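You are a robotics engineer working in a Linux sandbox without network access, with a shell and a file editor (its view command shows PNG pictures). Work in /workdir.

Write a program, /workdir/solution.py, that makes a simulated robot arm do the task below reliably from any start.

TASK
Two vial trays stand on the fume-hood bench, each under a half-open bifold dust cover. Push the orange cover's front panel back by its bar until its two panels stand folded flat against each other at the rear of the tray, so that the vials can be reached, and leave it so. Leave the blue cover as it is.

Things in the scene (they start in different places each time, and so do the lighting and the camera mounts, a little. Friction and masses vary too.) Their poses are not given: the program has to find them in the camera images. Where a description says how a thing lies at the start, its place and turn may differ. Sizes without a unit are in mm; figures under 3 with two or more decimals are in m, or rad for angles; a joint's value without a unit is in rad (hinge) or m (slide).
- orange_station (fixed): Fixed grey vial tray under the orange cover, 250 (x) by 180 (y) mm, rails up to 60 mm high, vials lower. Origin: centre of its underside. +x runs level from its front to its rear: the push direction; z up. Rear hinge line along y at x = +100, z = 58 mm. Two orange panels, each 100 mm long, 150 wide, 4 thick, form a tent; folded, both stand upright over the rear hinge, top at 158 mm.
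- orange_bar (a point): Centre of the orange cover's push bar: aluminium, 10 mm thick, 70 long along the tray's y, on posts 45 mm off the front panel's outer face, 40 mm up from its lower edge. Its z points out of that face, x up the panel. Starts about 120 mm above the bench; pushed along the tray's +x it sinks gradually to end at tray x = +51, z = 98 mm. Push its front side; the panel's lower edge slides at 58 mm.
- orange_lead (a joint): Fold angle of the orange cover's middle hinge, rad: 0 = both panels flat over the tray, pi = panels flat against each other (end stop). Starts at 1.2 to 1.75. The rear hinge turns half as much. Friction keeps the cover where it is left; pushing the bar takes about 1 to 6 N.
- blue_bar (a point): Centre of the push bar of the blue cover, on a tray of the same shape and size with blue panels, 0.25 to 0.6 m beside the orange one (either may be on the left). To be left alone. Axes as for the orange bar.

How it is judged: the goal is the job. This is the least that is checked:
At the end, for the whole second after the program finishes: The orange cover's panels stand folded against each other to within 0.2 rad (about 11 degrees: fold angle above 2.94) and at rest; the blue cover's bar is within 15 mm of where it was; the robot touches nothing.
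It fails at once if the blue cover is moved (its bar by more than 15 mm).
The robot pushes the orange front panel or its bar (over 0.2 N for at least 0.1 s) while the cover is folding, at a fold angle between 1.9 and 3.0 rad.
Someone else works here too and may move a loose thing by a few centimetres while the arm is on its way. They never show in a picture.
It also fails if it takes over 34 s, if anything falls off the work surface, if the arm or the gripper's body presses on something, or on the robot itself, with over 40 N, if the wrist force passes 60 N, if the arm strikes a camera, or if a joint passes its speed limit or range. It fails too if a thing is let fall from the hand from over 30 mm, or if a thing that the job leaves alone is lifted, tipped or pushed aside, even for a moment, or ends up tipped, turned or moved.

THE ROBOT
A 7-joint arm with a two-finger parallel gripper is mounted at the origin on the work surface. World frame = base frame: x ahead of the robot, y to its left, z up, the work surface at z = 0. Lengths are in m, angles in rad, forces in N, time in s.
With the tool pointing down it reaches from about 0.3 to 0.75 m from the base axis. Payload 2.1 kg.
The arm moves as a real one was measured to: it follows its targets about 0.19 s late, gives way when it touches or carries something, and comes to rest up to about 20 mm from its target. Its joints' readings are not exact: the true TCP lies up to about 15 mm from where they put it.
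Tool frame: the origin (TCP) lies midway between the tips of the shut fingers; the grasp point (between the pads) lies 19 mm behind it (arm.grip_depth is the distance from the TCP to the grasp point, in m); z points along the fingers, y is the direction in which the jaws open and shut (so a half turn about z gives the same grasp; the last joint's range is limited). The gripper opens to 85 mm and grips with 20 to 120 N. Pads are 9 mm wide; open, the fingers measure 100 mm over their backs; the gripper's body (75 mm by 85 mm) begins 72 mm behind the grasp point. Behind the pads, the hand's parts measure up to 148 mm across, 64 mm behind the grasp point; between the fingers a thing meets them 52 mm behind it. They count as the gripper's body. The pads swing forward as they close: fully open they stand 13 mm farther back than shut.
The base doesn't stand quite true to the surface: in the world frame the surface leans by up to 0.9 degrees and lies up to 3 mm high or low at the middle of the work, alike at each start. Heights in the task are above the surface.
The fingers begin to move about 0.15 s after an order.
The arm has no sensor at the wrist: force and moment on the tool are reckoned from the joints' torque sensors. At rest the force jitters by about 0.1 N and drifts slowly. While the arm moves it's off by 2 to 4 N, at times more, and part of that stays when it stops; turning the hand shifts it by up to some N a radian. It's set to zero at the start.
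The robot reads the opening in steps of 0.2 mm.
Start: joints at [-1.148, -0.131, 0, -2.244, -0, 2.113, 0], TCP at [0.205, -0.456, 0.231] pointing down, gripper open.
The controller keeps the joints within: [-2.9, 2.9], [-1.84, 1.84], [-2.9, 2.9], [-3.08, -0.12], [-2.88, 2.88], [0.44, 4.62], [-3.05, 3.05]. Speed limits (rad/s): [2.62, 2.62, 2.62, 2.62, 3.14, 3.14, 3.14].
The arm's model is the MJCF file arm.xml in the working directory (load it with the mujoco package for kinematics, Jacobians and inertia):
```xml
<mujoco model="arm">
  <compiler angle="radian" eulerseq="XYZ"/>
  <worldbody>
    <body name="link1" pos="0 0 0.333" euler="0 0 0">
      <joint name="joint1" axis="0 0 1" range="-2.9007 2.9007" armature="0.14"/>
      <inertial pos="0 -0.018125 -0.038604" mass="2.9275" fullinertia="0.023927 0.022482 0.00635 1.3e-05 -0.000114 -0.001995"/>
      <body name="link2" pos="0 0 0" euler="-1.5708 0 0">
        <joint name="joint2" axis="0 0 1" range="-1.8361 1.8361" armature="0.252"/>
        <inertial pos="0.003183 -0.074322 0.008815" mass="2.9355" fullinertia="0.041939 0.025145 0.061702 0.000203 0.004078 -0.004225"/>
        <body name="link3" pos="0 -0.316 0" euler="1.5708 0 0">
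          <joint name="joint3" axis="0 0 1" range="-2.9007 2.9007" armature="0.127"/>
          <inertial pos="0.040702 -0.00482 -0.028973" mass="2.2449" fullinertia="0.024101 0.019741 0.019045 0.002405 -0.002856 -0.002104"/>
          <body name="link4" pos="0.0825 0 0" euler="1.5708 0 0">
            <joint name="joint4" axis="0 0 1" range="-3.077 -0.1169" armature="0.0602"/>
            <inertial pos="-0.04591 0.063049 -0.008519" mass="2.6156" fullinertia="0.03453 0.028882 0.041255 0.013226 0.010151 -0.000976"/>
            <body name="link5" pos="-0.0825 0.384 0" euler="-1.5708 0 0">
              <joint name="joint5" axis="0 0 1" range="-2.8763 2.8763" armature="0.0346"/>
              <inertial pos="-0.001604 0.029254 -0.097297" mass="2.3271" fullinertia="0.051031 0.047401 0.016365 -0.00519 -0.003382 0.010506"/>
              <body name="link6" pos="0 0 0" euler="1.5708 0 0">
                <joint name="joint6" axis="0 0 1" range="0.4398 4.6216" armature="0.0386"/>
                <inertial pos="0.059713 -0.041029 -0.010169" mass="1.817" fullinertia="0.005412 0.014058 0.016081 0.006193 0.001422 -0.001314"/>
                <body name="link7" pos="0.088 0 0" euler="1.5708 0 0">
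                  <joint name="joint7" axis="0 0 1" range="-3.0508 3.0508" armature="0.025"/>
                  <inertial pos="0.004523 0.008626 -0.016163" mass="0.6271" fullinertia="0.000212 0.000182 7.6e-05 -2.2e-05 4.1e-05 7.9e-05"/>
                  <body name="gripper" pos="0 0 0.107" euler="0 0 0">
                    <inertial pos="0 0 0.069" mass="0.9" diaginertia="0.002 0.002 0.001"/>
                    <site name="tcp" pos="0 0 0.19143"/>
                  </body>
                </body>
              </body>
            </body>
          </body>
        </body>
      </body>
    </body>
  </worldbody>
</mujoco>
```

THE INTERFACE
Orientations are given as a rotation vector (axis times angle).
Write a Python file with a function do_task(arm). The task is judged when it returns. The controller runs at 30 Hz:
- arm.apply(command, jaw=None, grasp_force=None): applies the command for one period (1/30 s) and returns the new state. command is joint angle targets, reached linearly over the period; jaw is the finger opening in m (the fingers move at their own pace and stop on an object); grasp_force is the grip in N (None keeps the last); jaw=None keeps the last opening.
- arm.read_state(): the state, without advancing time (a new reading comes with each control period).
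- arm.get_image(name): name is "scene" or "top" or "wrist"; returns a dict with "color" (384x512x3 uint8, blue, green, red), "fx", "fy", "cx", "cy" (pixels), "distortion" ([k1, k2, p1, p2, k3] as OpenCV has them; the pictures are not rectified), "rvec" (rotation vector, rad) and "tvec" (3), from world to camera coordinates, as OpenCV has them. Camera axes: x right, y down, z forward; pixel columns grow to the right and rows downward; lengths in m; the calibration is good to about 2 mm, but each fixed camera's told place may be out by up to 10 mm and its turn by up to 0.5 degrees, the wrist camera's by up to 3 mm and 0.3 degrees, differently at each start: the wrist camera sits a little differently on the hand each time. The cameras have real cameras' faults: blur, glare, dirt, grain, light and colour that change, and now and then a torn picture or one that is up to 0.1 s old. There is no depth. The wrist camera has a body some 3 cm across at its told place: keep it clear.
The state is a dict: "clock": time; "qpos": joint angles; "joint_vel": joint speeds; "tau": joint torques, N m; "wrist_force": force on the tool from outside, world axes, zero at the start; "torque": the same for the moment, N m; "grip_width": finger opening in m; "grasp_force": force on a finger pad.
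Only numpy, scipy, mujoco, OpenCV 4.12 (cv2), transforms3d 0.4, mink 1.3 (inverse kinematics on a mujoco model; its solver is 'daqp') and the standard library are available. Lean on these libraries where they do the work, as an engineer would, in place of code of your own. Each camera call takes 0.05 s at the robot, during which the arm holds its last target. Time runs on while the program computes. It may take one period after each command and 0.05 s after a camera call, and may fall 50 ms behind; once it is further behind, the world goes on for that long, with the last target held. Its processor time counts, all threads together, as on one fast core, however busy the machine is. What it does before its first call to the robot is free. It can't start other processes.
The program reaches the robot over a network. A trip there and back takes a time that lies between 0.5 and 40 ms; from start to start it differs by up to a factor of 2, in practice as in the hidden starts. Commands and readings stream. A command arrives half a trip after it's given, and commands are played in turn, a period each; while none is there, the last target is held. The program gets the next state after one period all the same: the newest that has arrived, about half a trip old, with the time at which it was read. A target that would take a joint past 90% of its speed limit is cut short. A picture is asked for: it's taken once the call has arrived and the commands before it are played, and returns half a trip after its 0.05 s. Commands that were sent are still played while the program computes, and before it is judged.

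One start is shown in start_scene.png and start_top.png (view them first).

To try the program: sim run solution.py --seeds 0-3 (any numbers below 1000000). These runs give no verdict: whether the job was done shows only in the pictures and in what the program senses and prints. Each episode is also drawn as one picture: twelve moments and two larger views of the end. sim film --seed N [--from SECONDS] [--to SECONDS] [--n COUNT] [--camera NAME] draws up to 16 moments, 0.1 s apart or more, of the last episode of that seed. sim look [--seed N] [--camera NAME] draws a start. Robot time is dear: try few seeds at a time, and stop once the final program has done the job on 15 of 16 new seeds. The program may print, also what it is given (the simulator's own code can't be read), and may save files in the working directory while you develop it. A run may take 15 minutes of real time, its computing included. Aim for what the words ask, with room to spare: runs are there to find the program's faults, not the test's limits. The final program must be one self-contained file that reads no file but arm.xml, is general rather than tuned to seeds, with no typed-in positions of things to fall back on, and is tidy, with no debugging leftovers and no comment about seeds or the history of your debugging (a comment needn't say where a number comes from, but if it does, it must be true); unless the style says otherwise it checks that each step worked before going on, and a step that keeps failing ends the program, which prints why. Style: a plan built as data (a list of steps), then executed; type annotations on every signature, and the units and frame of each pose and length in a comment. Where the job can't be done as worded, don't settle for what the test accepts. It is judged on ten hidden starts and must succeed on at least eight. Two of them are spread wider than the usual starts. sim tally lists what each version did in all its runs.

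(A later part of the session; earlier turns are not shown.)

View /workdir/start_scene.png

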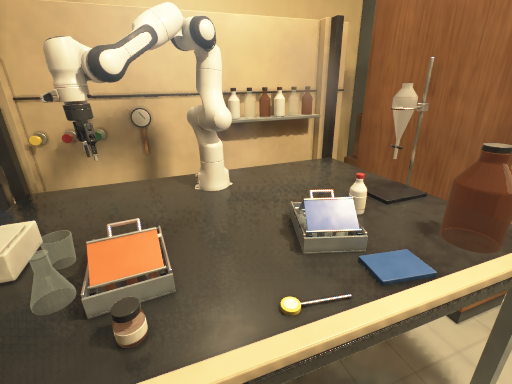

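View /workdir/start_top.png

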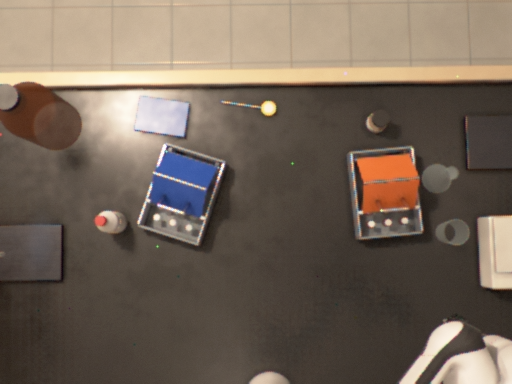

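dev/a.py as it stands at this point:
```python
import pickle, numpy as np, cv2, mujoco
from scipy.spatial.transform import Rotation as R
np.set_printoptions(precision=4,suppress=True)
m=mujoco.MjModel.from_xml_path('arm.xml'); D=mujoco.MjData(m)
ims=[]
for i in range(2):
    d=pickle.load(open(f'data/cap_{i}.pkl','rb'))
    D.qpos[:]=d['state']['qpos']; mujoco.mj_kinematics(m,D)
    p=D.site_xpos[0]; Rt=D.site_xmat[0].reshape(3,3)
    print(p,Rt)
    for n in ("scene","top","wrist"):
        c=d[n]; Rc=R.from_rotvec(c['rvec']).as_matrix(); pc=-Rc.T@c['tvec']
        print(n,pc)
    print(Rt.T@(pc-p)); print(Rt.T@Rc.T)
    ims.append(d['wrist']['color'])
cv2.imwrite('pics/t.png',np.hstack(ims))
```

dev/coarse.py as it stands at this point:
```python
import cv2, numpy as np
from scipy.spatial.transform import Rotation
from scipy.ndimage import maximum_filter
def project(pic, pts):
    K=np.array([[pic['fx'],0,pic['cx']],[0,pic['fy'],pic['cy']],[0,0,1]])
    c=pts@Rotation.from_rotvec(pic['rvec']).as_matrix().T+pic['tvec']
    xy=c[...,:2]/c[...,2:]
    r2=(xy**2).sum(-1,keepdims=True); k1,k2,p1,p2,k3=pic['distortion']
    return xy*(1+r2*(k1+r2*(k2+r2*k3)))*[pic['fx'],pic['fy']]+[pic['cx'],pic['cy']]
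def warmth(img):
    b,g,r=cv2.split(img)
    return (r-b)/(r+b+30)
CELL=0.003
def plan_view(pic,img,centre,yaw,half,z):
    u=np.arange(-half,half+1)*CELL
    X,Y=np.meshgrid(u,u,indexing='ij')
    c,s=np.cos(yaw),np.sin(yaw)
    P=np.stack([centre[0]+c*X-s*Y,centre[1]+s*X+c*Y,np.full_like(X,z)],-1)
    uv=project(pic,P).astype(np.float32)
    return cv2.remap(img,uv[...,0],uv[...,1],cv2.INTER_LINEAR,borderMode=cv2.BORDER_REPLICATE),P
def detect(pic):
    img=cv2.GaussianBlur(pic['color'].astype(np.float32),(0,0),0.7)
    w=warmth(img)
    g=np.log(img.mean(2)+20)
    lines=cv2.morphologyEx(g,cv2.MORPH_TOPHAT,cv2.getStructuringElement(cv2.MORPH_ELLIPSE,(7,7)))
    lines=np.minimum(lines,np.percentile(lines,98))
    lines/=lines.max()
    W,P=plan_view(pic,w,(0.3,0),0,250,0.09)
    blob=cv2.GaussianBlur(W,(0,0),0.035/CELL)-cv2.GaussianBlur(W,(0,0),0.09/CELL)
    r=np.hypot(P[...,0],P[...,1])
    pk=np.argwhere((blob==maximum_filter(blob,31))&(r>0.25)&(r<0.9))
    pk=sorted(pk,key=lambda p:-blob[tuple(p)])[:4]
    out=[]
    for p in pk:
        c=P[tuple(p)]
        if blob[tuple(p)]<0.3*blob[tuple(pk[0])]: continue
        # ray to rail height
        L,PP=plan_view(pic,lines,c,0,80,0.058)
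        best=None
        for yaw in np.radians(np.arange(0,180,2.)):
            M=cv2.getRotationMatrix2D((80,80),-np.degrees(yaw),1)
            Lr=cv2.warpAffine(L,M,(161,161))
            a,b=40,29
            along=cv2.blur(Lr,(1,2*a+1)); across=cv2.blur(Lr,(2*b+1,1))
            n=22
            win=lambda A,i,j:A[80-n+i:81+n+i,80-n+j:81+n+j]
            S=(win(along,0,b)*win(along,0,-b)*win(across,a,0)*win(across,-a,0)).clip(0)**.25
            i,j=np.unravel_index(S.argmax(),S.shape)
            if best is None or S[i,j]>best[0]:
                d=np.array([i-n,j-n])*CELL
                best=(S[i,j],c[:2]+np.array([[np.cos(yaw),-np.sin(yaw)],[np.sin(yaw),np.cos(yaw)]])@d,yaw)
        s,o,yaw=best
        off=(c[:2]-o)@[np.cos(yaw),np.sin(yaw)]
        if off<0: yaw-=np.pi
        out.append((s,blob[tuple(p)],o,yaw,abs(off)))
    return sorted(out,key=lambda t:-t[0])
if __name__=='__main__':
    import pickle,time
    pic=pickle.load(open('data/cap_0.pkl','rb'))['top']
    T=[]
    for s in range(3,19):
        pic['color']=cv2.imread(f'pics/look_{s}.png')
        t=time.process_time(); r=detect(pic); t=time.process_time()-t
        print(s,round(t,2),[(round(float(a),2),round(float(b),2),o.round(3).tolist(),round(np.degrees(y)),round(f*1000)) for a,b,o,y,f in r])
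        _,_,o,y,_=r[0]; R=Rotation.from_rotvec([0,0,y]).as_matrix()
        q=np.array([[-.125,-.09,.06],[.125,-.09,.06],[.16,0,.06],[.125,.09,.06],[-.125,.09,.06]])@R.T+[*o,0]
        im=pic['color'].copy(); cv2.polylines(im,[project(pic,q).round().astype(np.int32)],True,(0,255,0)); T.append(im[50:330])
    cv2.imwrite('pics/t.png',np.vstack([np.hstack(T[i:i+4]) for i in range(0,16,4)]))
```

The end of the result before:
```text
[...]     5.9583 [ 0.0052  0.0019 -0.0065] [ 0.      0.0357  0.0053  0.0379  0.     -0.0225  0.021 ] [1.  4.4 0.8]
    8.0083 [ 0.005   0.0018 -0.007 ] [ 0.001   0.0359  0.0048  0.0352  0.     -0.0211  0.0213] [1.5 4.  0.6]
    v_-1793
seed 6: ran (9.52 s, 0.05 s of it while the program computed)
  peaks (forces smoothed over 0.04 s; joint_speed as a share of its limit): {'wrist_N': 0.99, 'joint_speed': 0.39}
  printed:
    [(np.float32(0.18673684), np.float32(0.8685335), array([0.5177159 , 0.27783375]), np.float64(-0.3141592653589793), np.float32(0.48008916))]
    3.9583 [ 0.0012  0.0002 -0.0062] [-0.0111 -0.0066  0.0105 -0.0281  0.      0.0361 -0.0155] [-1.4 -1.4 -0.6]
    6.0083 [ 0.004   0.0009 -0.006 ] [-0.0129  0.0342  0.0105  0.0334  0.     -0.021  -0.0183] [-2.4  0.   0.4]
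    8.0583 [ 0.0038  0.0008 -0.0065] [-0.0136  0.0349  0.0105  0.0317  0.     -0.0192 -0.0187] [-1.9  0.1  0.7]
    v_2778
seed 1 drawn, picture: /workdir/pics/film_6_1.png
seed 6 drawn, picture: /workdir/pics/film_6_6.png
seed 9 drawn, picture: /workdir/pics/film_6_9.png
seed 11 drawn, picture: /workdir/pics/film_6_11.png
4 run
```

```bash
cd /workdir; python -c "
import cv2,numpy as np,pickle,glob
R=[]
for f in sorted(glob.glob('data/v_*')):
    D=pickle.load(open(f,'rb')); R.append(np.hstack([w[0][0]['color'] for w in D['w']]))
cv2.imwrite('pics/t.png',np.vstack(R))"
```

View /workdir/pics/t.png

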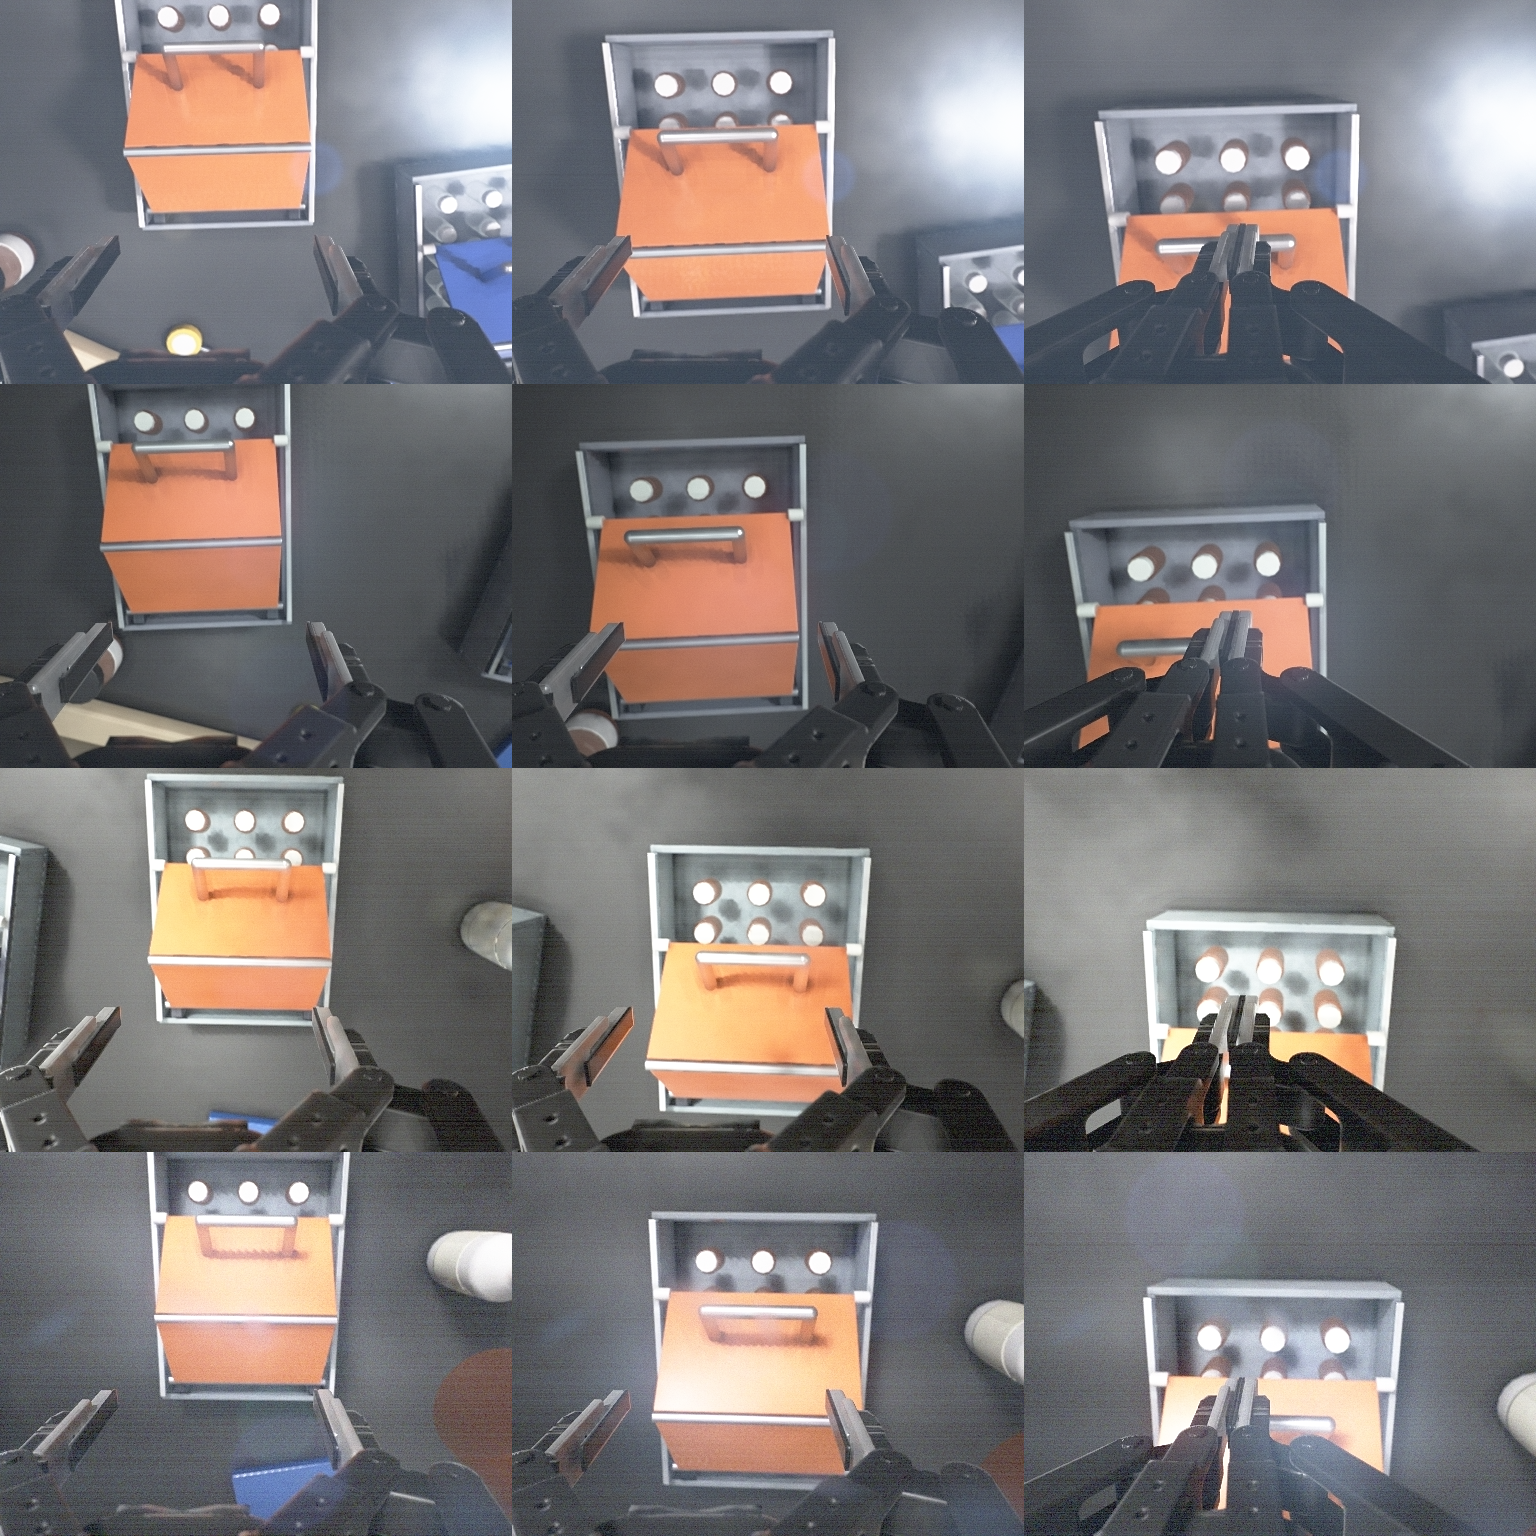

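```bash
cd /workdir; cat > solution.py <<'E'
"""Fold the orange bifold cover open by pushing its bar with the shut fingers.

The top camera finds the orange tray. The wrist camera then fits a model of the
cover; its pose comes from the joint readings, so their error largely cancels.
The fingers follow the bar's arc up to the end stop, and the wrist camera checks
the fold.

Units: m, rad, N, s; px in pictures. Frames:
  world  the robot's base: x ahead, y left, z up
  tray   origin at the centre of its underside, x toward its rear, z up
The tool always points down; its yaw is the heading of its x axis in the world.
"""
from __future__ import annotations

from collections import Counter, deque
from dataclasses import dataclass, replace
from typing import Any, Callable

import cv2
import mink
import mujoco
import numpy as np
from scipy.ndimage import map_coordinates, maximum_filter
from scipy.optimize import least_squares
from scipy.spatial.transform import Rotation

Array = np.ndarray

# The tray and its cover.
RAIL_HALF = (0.120, 0.087)     # m, tray x, y: centre to the middle of the rails
HINGE_X = 0.100                # m, tray: rear hinge line
HINGE_Z = 0.058                # m, tray: rear hinge and the front panel's lower edge
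PANEL_LENGTH = 0.100           # m, along a panel's slope
PANEL_WIDTH = 0.150            # m, along tray y
PANEL_THICKNESS = 0.004        # m, along a panel's normal
BAR_UP = 0.040                 # m, up the front panel from its lower edge
BAR_OFF = 0.045                # m, out from the front panel's outer face
START_FOLDS = (1.0, 2.0)       # rad, fold angles searched before the push
FOLDED = 3.04                  # rad, least measured fold that counts as done

# Vision.
CELL = 0.003                   # m, world x and y: pixel size of a plan view
REACH = (0.25, 0.90)           # m, world: distances from the base axis searched
TENT_HEIGHT = 0.09             # m, world z: about the middle of the half-open cover
VIEWPOINTS = (                 # m, tray: TCP places for the wrist camera, tried in turn
    (0.025, 0.0, 0.28), (0.0, 0.03, 0.30), (0.04, -0.03, 0.31))

# Motion.
PERIOD = 1 / 30                # s
LAG_PERIODS = 7                # periods from a target to the reading that shows it
TRIM_GAIN = 2.0                # 1/s, integral gain on the TCP's position error
TRIM_LIMIT = 0.025             # m, along each world axis
JAW_OPEN = 0.085               # m, finger opening
HOVER_Z = 0.17                 # m, tray: TCP height that clears the cover
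STANDOFF = 0.032               # m, tray x: TCP to the bar's centre before the push
CONTACT = 0.010                # m, tray x: TCP to the bar's centre when they touch
SLOW_ZONE = 0.015              # m, tray x: last stretch before the end stop
OVERRUN = 0.015                # m, tray x: farthest the TCP may pass the expected stop
PUSH_SPEED = 0.045             # m/s, along tray x
CREEP_SPEED = 0.015            # m/s, along tray x
STOP_FORCE = 12.0              # N, against the push: marks the end stop
JAM_FORCE = 22.0               # N, any direction: ends a push
BUMP_FORCE = 14.0              # N, any direction: ends a free move
LAST_RETRY = 22.0              # s, a retry begun later could not end in time


class StepFailed(Exception):
    """A step's check did not pass; the message says why."""


# ---------------------------------------------------------------- the cover

def turn(yaw: float) -> Array:
    """Rotation matrix for yaw (rad) about z."""
    return Rotation.from_rotvec([0.0, 0.0, yaw]).as_matrix()


@dataclass(frozen=True)
class Cover:
    origin: Array   # m, world: the tray's origin
    yaw: float      # rad, world: heading of the tray's x axis
    fold: float     # rad: the middle hinge, pi when folded

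    def to_world(self, points: Array) -> Array:
        """Points (m, tray) as points (m, world)."""
        return np.asarray(points) @ turn(self.yaw).T + self.origin

    def to_tray(self, points: Array) -> Array:
        """Points (m, world) as points (m, tray)."""
        return (points - self.origin) @ turn(self.yaw)


def bar_centre(fold: float) -> Array:
    """The bar's centre (m, tray) at a fold angle (rad)."""
    c, s = np.cos(fold / 2), np.sin(fold / 2)
    off = BAR_OFF + PANEL_THICKNESS
    return np.array([HINGE_X + (BAR_UP - 2 * PANEL_LENGTH) * c - off * s, 0.0,
                     HINGE_Z + BAR_UP * s + off * c])


def panel_faces(fold: float) -> Array:
    """Corners (m, tray) of the front and rear outer faces, anticlockwise from outside."""
    c, s = np.cos(fold / 2), np.sin(fold / 2)
    rear = np.array([HINGE_X, 0.0, HINGE_Z])
    ridge = rear + PANEL_LENGTH * np.array([-c, 0.0, s])
    front = ridge + PANEL_LENGTH * np.array([-c, 0.0, -s])
    side = np.array([0.0, PANEL_WIDTH / 2, 0.0])
    return np.array([np.array([a + side, a - side, b - side, b + side]) + PANEL_THICKNESS * np.array(out)
                     for a, b, out in ((front, ridge, (-s, 0.0, c)), (ridge, rear, (s, 0.0, c)))])


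# ------------------------------------------------------------------- vision

class Picture:
    """The median of a few frames from a camera at rest, with its calibration."""

    def __init__(self, frames: list[dict[str, Any]]) -> None:
        last = frames[-1]
        self.color = np.median([frame["color"] for frame in frames], axis=0).astype(np.float32)
        self.matrix = np.array([[last["fx"], 0, last["cx"]], [0, last["fy"], last["cy"]], [0, 0, 1]])
        self.rvec, self.tvec, self.distortion = (
            np.asarray(last[key], float) for key in ("rvec", "tvec", "distortion"))

    def project(self, points: Array) -> Array:
        """Points (m, world) as (column, row) in px."""
        pixels, _ = cv2.projectPoints(np.ascontiguousarray(points).reshape(-1, 3),
                                      self.rvec, self.tvec, self.matrix, self.distortion)
        return pixels.reshape(*points.shape[:-1], 2)

    def redness(self, blur: float) -> Array:
        """Red minus blue, blurred by blur (px): high on orange, low on grey and blue."""
        return cv2.GaussianBlur(self.color[..., 2] - self.color[..., 0], (0, 0), blur)


def sample(image: Array, pixels: Array) -> Array:
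    """Values of a one-channel image at (column, row) in px."""
    return map_coordinates(image, [pixels[..., 1], pixels[..., 0]], order=1, mode="nearest")


def level_grid(centre: Array, yaw: float, half: int, cell: float = CELL) -> Array:
    """A level square of points (m, world), cell (m) apart, about centre (m, world)."""
    steps = np.arange(-half, half + 1) * cell
    x, y = np.meshgrid(steps, steps, indexing="ij")
    return np.stack([x, y, np.zeros_like(x)], axis=-1) @ turn(yaw).T + centre


def match_rails(picture: Picture, lines: Array, near: Array) -> tuple[float, Array, float]:
    """The best rectangle of bright rails near a point (m, world).

    Returns its score (0 to 1), its centre at rail height (m, world) and its yaw
    (rad, world), which is known only up to a half turn.
    """
    half, search = 80, 22   # cells
    long, short = (round(size / CELL) for size in RAIL_HALF)
    centre = np.array([near[0], near[1], HINGE_Z])
    plan = sample(lines, picture.project(level_grid(centre, 0.0, half)))
    window = np.s_[half - search:half + search + 1, half - search:half + search + 1]
    matches = []
    for degrees in range(0, 180, 2):
        turned = cv2.warpAffine(plan, cv2.getRotationMatrix2D((half, half), -degrees, 1), plan.shape)
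        sides, ends = cv2.blur(turned, (1, 2 * long + 1)), cv2.blur(turned, (2 * short + 1, 1))
        score = (np.roll(sides, short, 1) * np.roll(sides, -short, 1)
                 * np.roll(ends, long, 0) * np.roll(ends, -long, 0))[window].clip(0) ** 0.25
        i, j = np.unravel_index(score.argmax(), score.shape)
        yaw = float(np.radians(degrees))
        matches.append((float(score[i, j]), centre + turn(yaw) @ [i - search, j - search, 0] * CELL, yaw))
    return max(matches, key=lambda match: match[0])


def find_tray(picture: Picture) -> Cover:
    """The rough pose of the orange tray: rails around an orange patch at one end."""
    color = cv2.GaussianBlur(picture.color, (0, 0), 0.7)
    warmth = picture.redness(0.7) / (color[..., 2] + color[..., 0] + 30)
    lines = cv2.morphologyEx(np.log(color.mean(axis=2) + 20), cv2.MORPH_TOPHAT,
                             cv2.getStructuringElement(cv2.MORPH_ELLIPSE, (7, 7)))
    lines = np.minimum(lines / np.percentile(lines, 98), 1)

    cell = 2 * CELL
    grid = level_grid(np.array([0.0, 0.0, TENT_HEIGHT]), 0.0, round(REACH[1] / cell), cell)
    plan = sample(warmth, picture.project(grid))
    patch = (cv2.GaussianBlur(plan, (0, 0), 0.35 * PANEL_LENGTH / cell)
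             - cv2.GaussianBlur(plan, (0, 0), 0.9 * PANEL_LENGTH / cell))
    radius = np.hypot(grid[..., 0], grid[..., 1])
    peaks = (patch == maximum_filter(patch, 15)) & (radius > REACH[0]) & (radius < REACH[1])

    found = []
    for near in grid[peaks][np.argsort(-patch[peaks])[:4]]:
        rails, centre, yaw = match_rails(picture, lines, near)
        inside = sample(warmth, picture.project(level_grid(centre, yaw, 28)))[:, 10:-10]
        front, rear = inside[:7].mean(), inside[-7:].mean()
        if front > rear:
            front, rear, yaw = rear, front, yaw - np.pi
        # The orange cover is warmer than the tray's open front; the blue one is colder.
        orange = min(rear, inside[22:-22].mean()) - front
        if rails > 0.5 and orange > 0.05:
            found.append((rails * orange, Cover(centre * [1, 1, 0], yaw, float(np.mean(START_FOLDS)))))
    if not found:
        raise StepFailed("the top camera shows no tray with an orange cover")
    return max(found, key=lambda candidate: candidate[0])[1]


def outline(picture: Picture, cover: Cover, faces: int) -> tuple[Array, Array]:
    """Points (px) on the edges of the first faces panels, and outward unit normals.

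    Both are indexed [panel, edge, point]; edge 0 of panel 0 is the lower front edge.
    """
    corners = picture.project(cover.to_world(panel_faces(cover.fold)[:faces]))
    edges = np.roll(corners, -1, axis=1) - corners
    points = corners[:, :, None] + np.linspace(0.06, 0.94, 16)[:, None] * edges[:, :, None]
    normals = edges[..., ::-1] * [-1, 1] / np.linalg.norm(edges, axis=-1, keepdims=True)
    return points, np.broadcast_to(normals[:, :, None], points.shape)


def edge_contrast(redness: Array, points: Array, normals: Array, reach: float) -> Array:
    """How much redder it is reach (px) inside each outline point (px) than outside."""
    return sample(redness, points - reach * normals) - sample(redness, points + reach * normals)


def align_roughly(picture: Picture, guess: Cover) -> Cover:
    """Search place and fold around the guess for the strongest orange outline."""
    redness = picture.redness(3.0)
    shifts = level_grid(np.zeros(3), guess.yaw, 12, 0.005).reshape(-1, 3)   # m, world
    middle = guess.to_world([0.0, 0.0, TENT_HEIGHT])
    slides = picture.project(middle + shifts) - picture.project(middle)     # px
    found = []
    for fold in np.linspace(*START_FOLDS, 9):
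        points, normals = outline(picture, replace(guess, fold=fold), 2)
        scores = edge_contrast(redness, points + slides[:, None, None, None], normals, 5.0).mean(axis=(1, 2, 3))
        found.append((scores.max(), Cover(guess.origin + shifts[scores.argmax()], guess.yaw, fold)))
    return max(found, key=lambda candidate: candidate[0])[1]


def fit_cover(picture: Picture, guess: Cover) -> Cover:
    """Fit place, height, yaw and fold to the panels' edges in a wrist picture."""
    redness = picture.redness(1.2)
    cover = align_roughly(picture, guess)

    def unpack(values: Array) -> Cover:
        return Cover(values[:3], values[3], values[4])

    def misfit(values: Array, seen: Array, normals: Array) -> Array:
        return ((outline(picture, unpack(values), 2)[0] - seen) * normals).sum(axis=-1).ravel()

    for reach in (14, 8, 4, 4):   # px
        points, normals = outline(picture, cover, 2)
        offsets = np.arange(-reach, reach + 0.1, 0.25)
        contrast = edge_contrast(redness, points + offsets[:, None, None, None, None] * normals, normals, 1.0)
        seen = points + offsets[contrast.argmax(axis=0)][..., None] * normals
        fit = least_squares(misfit, [*cover.origin, cover.yaw, cover.fold], args=(seen, normals),
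                            loss="cauchy", f_scale=reach / 4, x_scale=[1, 1, 1, 10, 10], max_nfev=20)
        cover = unpack(fit.x)

    matched = np.mean(np.abs(fit.fun) < 1.5)
    if matched < 0.6:
        raise StepFailed(f"only {matched:.0%} of the cover's outline matches the picture")
    if abs(cover.origin[2]) > 0.03 or abs(cover.yaw - guess.yaw) > 0.15:
        raise StepFailed("the wrist camera and the top camera disagree about the tray")
    return cover


def fit_fold(picture: Picture, cover: Cover) -> float:
    """The fold angle (rad) of a cover on a known tray, from its front panel's outline."""
    redness = picture.redness(1.5)
    folds = np.arange(START_FOLDS[0], np.pi + 0.1, 0.01)
    contrast = np.array([np.median(edge_contrast(redness, *outline(picture, replace(cover, fold=fold), 1), 3.0),
                                   axis=-1)[0] for fold in folds])
    best = np.argmax(contrast[:, 0] + 0.25 * contrast[:, 1:].sum(axis=1))
    if contrast[best, 0] < 12:
        raise StepFailed("the front panel's lower edge cannot be made out")
    return float(folds[best])


# ------------------------------------------------------------------- motion

class Robot:
    """Steers the downward tool, trimming out the arm's friction and sag."""

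    def __init__(self, arm: Any) -> None:
        model = mujoco.MjModel.from_xml_path("arm.xml")
        self.arm = arm
        self.commanded = mink.Configuration(model)
        self.measured = mink.Configuration(model)
        self.tool = mink.FrameTask("tcp", "site", position_cost=1.0, orientation_cost=1.0)
        self.elbow = mink.PostureTask(model, cost=np.array([0, 0, 0.1, 0, 0, 0, 0]))
        self.elbow.set_target(np.zeros(model.nq))
        self.limits = [mink.ConfigurationLimit(model, min_distance_from_limits=0.05)]
        self.state = arm.read_state()
        self.commanded.update(self.state["qpos"])
        self.goal, self.yaw = self.pose()   # m, world; rad, world
        self.trim = np.zeros(3)             # m, world: added to the goal
        self.recent = deque([self.goal], maxlen=LAG_PERIODS)   # m, world: the last goals

    def pose(self) -> tuple[Array, float]:
        """The TCP (m, world) and the tool's yaw (rad, world) by the joint readings."""
        self.measured.update(self.state["qpos"])
        matrix = self.measured.get_transform_frame_to_world("tcp", "site").as_matrix()
        return matrix[:3, 3], float(np.arctan2(matrix[1, 0], matrix[0, 0]))

    def force(self) -> Array:
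        """The force on the tool (N, world)."""
        return np.asarray(self.state["wrist_force"])

    def look(self, camera: str) -> Picture:
        """Let the arm come to rest and take a picture."""
        for _ in range(LAG_PERIODS):
            self.state = self.arm.apply(self.commanded.q)
        return Picture([self.arm.get_image(camera) for _ in range(3)])

    def track(self, goal: Array, yaw: float, trim_axes: Array, jaw: float | None = None) -> None:
        """Aim for goal (m, world) and yaw (rad, world) for one period.

        trim_axes (3x3, world) projects onto the directions in which the position
        error is trimmed out; jaw is the finger opening (m).
        """
        error = trim_axes @ (self.recent[0] - self.pose()[0])
        self.trim = np.clip(self.trim + TRIM_GAIN * PERIOD * error, -TRIM_LIMIT, TRIM_LIMIT)
        self.goal, self.yaw = goal, yaw
        self.recent.append(goal)
        down = mink.SO3.from_rpy_radians(np.pi, 0.0, yaw)
        self.tool.set_target(mink.SE3.from_rotation_and_translation(down, goal + self.trim))
        for _ in range(2):
            velocity = mink.solve_ik(self.commanded, [self.tool, self.elbow], PERIOD, "daqp",
                                     damping=1e-4, limits=self.limits)
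            self.commanded.integrate_inplace(velocity, PERIOD)
        self.state = self.arm.apply(self.commanded.q, jaw=jaw)

    def move(self, goal: Array, yaw: float, speed: float, jaw: float | None = None, guarded: bool = True) -> None:
        """Sweep about the base to goal (m, world) and yaw (rad, world) at a mean speed (m/s).

        jaw is the finger opening (m). A guarded move ends if the tool meets something.
        """
        start, end = (np.array([np.hypot(p[0], p[1]), np.arctan2(p[1], p[0]), p[2], heading])
                      for p, heading in ((self.goal, self.yaw), (goal, yaw)))
        duration = max(0.4, np.linalg.norm(goal - self.goal) / speed, abs(yaw - self.yaw) / 0.9)
        force_before = self.force()
        for u in np.linspace(0, 1, round(duration / PERIOD) + 1)[1:]:
            radius, bearing, z, heading = start + (end - start) * u * u * (3 - 2 * u)
            self.track(turn(bearing) @ [radius, 0.0, z], heading, np.zeros((3, 3)), jaw)
            if guarded and np.linalg.norm(self.force() - force_before) > BUMP_FORCE:
                raise StepFailed("the tool met something on its way")

    def settle(self, tolerance: float) -> None:
        """Trim until the TCP is within tolerance (m) of its goal."""
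        for period in range(round(2.0 / PERIOD)):
            arrived = period >= LAG_PERIODS
            self.track(self.goal, self.yaw, np.eye(3) * arrived)
            error = np.linalg.norm(self.pose()[0] - self.goal)
            if arrived and error < tolerance:
                return
        raise StepFailed(f"the TCP stays {error * 1000:.0f} mm from its goal")


# -------------------------------------------------------------------- steps

@dataclass
class Job:
    robot: Robot
    cover: Cover | None = None   # the latest estimate of the orange cover
    bad_views: int = 0           # wrist pictures that could not be used


def locate_tray(job: Job) -> None:
    job.cover = find_tray(job.robot.look("top"))


def move_to_viewpoint(job: Job) -> None:
    viewpoint = job.cover.to_world(VIEWPOINTS[job.bad_views % len(VIEWPOINTS)])   # m, world
    far = np.linalg.norm(viewpoint - job.robot.goal) > 0.3
    job.robot.move(viewpoint, job.cover.yaw, 0.3 if far else 0.15, jaw=JAW_OPEN)
    job.robot.settle(0.012)


def measure_cover(job: Job) -> None:
    job.cover = fit_cover(job.robot.look("wrist"), job.cover)


def lower_before_bar(job: Job) -> None:
    """Bring the shut pads level with the bar, a little in front of it."""
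    robot, cover = job.robot, job.cover
    x, y, z = bar_centre(cover.fold) - [STANDOFF, 0.0, robot.arm.grip_depth]   # m, tray
    robot.move(cover.to_world([x, y, HOVER_Z]), cover.yaw, 0.13, jaw=0.0)
    robot.settle(0.008)
    if robot.state["grip_width"] > 0.01:
        raise StepFailed("the fingers did not shut")
    robot.move(cover.to_world([x, y, z]), cover.yaw, 0.08)
    robot.settle(0.004)


def push_bar(job: Job) -> None:
    """Follow the bar's arc along the tray until the end stop is felt."""
    robot, cover = job.robot, job.cover
    arc = np.array([bar_centre(fold) for fold in np.linspace(START_FOLDS[0], np.pi, 40)])
    arc -= [CONTACT, 0.0, robot.arm.grip_depth]   # m, tray: the TCP while it touches the bar
    stop = arc[-1, 0]                             # m, tray x
    ahead = turn(cover.yaw)[:, 0]                 # unit vector, world
    across = np.eye(3) - np.outer(ahead, ahead)
    force_before = robot.force()
    x = cover.to_tray(robot.goal)[0]              # m, tray
    while x < stop + 3 * OVERRUN:
        reached = cover.to_tray(robot.pose()[0])[0]   # m, tray
        force = robot.force() - force_before
        if reached > stop - SLOW_ZONE and -force @ ahead > STOP_FORCE:
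            return
        if np.linalg.norm(force) > JAM_FORCE:
            raise StepFailed(f"the cover jammed {(stop - reached) * 1000:.0f} mm before its end stop")
        if reached > stop + OVERRUN:
            break
        x += PERIOD * (PUSH_SPEED if x < stop - SLOW_ZONE else CREEP_SPEED)
        robot.track(cover.to_world([x, 0.0, np.interp(x, arc[:, 0], arc[:, 2])]), cover.yaw, across)
    raise StepFailed("no end stop was felt")


def withdraw(job: Job) -> None:
    """Back away from the bar, then rise clear of the cover."""
    robot, cover = job.robot, job.cover
    x, y, z = cover.to_tray(robot.pose()[0])   # m, tray
    x -= STANDOFF - CONTACT
    robot.move(cover.to_world([x, y, z]), cover.yaw, 0.07, guarded=False)
    robot.move(cover.to_world([x, y, max(z, HOVER_Z)]), cover.yaw, 0.12, guarded=False)
    robot.settle(0.015)


def measure_fold(job: Job) -> None:
    job.cover = replace(job.cover, fold=fit_fold(job.robot.look("wrist"), job.cover))


def confirm_folded(job: Job) -> None:
    if job.cover.fold < FOLDED:
        raise StepFailed(f"the fold angle is only {job.cover.fold:.2f} rad")


def change_viewpoint(job: Job) -> None:
    job.bad_views += 1
    move_to_viewpoint(job)


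def rise(job: Job) -> None:
    """Lift the tool straight up, clear of the cover."""
    x, y, z = job.robot.goal   # m, world
    job.robot.move(np.array([x, y, max(z, HOVER_Z)]), job.robot.yaw, 0.12, guarded=False)


# --------------------------------------------------------------------- plan

@dataclass(frozen=True)
class Step:
    name: str
    run: Callable[[Job], None]                     # raises StepFailed if it did not work
    recover: Callable[[Job], None] | None = None   # run after a failure
    resume_at: str | None = None                   # step to go on from then; None: this one
    tries: int = 3


def build_plan() -> list[Step]:
    return [
        Step("locate the tray", locate_tray, tries=5),
        Step("move above the tray", move_to_viewpoint, rise),
        Step("measure the cover", measure_cover, change_viewpoint),
        Step("lower before the bar", lower_before_bar, rise, resume_at="move to inspect"),
        Step("push the bar", push_bar, withdraw, resume_at="move to inspect"),
        Step("withdraw", withdraw, tries=2),
        Step("move to inspect", move_to_viewpoint, rise),
        Step("measure the fold", measure_fold, change_viewpoint),
        Step("confirm the fold", confirm_folded, resume_at="lower before the bar"),
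    ]


def execute(plan: list[Step], job: Job) -> None:
    """Run the steps in turn; raise StepFailed once one has run out of tries or time."""
    names = [step.name for step in plan]
    failures: Counter[str] = Counter()
    index = 0
    while index < len(plan):
        step = plan[index]
        try:
            step.run(job)
            index += 1
        except StepFailed as failure:
            print(f"'{step.name}' failed: {failure}")
            failures[step.name] += 1
            if step.recover:
                step.recover(job)
            if failures[step.name] >= step.tries:
                raise StepFailed(f"'{step.name}' failed {step.tries} times: {failure}") from failure
            if job.robot.state["clock"] > LAST_RETRY:
                raise StepFailed(f"no time to try '{step.name}' again: {failure}") from failure
            index = names.index(step.resume_at or step.name)


def do_task(arm: Any) -> None:
    job = Job(Robot(arm))
    try:
        execute(build_plan(), job)
    except StepFailed as failure:
        print(f"Giving up: {failure}")
    else:
        print(f"The orange cover is folded: {job.cover.fold:.2f} rad by the wrist camera.")
E
cat > dev/off.py <<'E'
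import sys; sys.path.insert(0,'.')
import pickle,glob,time,cv2,numpy as np, solution as S
np.set_printoptions(precision=4,suppress=True)
pic=pickle.load(open('data/cap_0.pkl','rb'))['top']
for s in range(2,19):
    pic['color']=cv2.imread(f'pics/look_{s}.png'); t=time.process_time(); c=S.find_tray(S.Picture([pic])); print(s,c.origin,round(np.degrees(c.yaw)),round(time.process_time()-t,2))
rows=[]
for f in sorted(glob.glob('data/v_*')):
    D=pickle.load(open(f,'rb')); g=S.find_tray(S.Picture(D['top'])); print(f,g); row=[]
    for w,_ in D['w'][:2]:
        p=S.Picture(w); t=time.process_time()
        try: c=S.fit_cover(p,g)
        except S.StepFailed as e: print(e); c=g
        print('   ',c,round(time.process_time()-t,2),S.fit_fold(p,c))
        im=cv2.resize(p.color.astype(np.uint8),None,fx=2,fy=2)
        for q in S.outline(p,c,2)[0].reshape(-1,2): cv2.circle(im,tuple((q*2+.5).round().astype(int)),1,(255,0,0),-1)
        b=p.project(c.to_world(S.bar_centre(c.fold)+np.array([[0,-.035,0],[0,.035,0]])))
        cv2.polylines(im,[(b*2+.5).round().astype(np.int32)],False,(0,160,0))
        row.append(im[40:660,150:750])
    rows.append(np.vstack(row))
cv2.imwrite('pics/t.png',np.hstack(rows))
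E
python dev/off.py
```

View /workdir/pics/t.png

```text
2 [0.4805 0.0939 0.    ] -18 0.68
3 [ 0.5668 -0.1849  0.    ] 22 0.6
4 [0.5901 0.1746 0.    ] -44 0.58
5 [ 0.567 -0.216  0.   ] 0 0.59
6 [0.5205 0.3044 0.    ] -18 0.64
7 [ 0.537  -0.0894  0.    ] -4 0.69
8 [0.5243 0.2989 0.    ] 26 0.65
9 [ 0.5479 -0.113   0.    ] 32 0.67
10 [0.5551 0.1879 0.    ] -24 0.59
11 [0.4795 0.1962 0.    ] -8 0.65
12 [ 0.4916 -0.2996  0.    ] -16 0.7
13 [0.5592 0.2755 0.    ] 48 0.69
14 [ 0.513  -0.2577  0.    ] -6 0.68
15 [0.5828 0.3354 0.    ] -38 0.69
16 [ 0.4501 -0.2237  0.    ] -2 0.71
17 [0.4935 0.1224 0.    ] -26 0.72
18 [ 0.6    -0.1558  0.    ] -14 0.72
data/v_-1245.pkl Cover(origin=array([ 0.5648, -0.123 ,  0.    ]), yaw=0.5235987755982988, fold=1.5)
    Cover(origin=array([ 0.5701, -0.1357,  0.0095]), yaw=np.float64(0.5364257964374176), fold=np.float64(1.4676119540515804)) 0.37 1.4700000000000004
    Cover(origin=array([ 0.5695, -0.1358,  0.01  ]), yaw=np.float64(0.532833613659587), fold=np.float64(1.4385195072529846)) 0.4 1.4200000000000004
data/v_-1793.pkl Cover(origin=array([ 0.6169, -0.1801,  0.    ]), yaw=0.3141592653589793, fold=1.5)
    Cover(origin=array([ 0.6445, -0.2062,  0.0111]), yaw=np.float64(0.3279640305618698), fold=np.float64(1.2322068956348884)) 0.4 2.5400000000000014
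    Cover(origin=array([ 0.6439, -0.2062,  0.0112]), yaw=np.float64(0.33401087225337844), fold=np.float64(1.2303620477987296)) 0.33 1.2300000000000002
data/v_2018.pkl Cover(origin=array([0.4764, 0.201 , 0.    ]), yaw=-0.13962634015954611, fold=1.5)
    Cover(origin=array([0.5094, 0.2063, 0.0077]), yaw=np.float64(-0.1451091720767717), fold=np.float64(1.5311576819703796)) 0.36 1.6000000000000005
    Cover(origin=array([0.5083, 0.2066, 0.0089]), yaw=np.float64(-0.15434213372103067), fold=np.float64(1.5262532949976477)) 0.38 1.5200000000000005
data/v_2778.pkl Cover(origin=array([0.5177, 0.2778, 0.    ]), yaw=-0.3141592653589793, fold=1.5)
    Cover(origin=array([0.5414, 0.2862, 0.0122]), yaw=np.float64(-0.3107362950280244), fold=np.float64(1.2738572290381254)) 0.35 1.4300000000000004
    Cover(origin=array([0.5403, 0.2869, 0.0126]), yaw=np.float64(-0.3113089599467312), fold=np.float64(1.2695329886862672)) 0.3 1.2600000000000002
```

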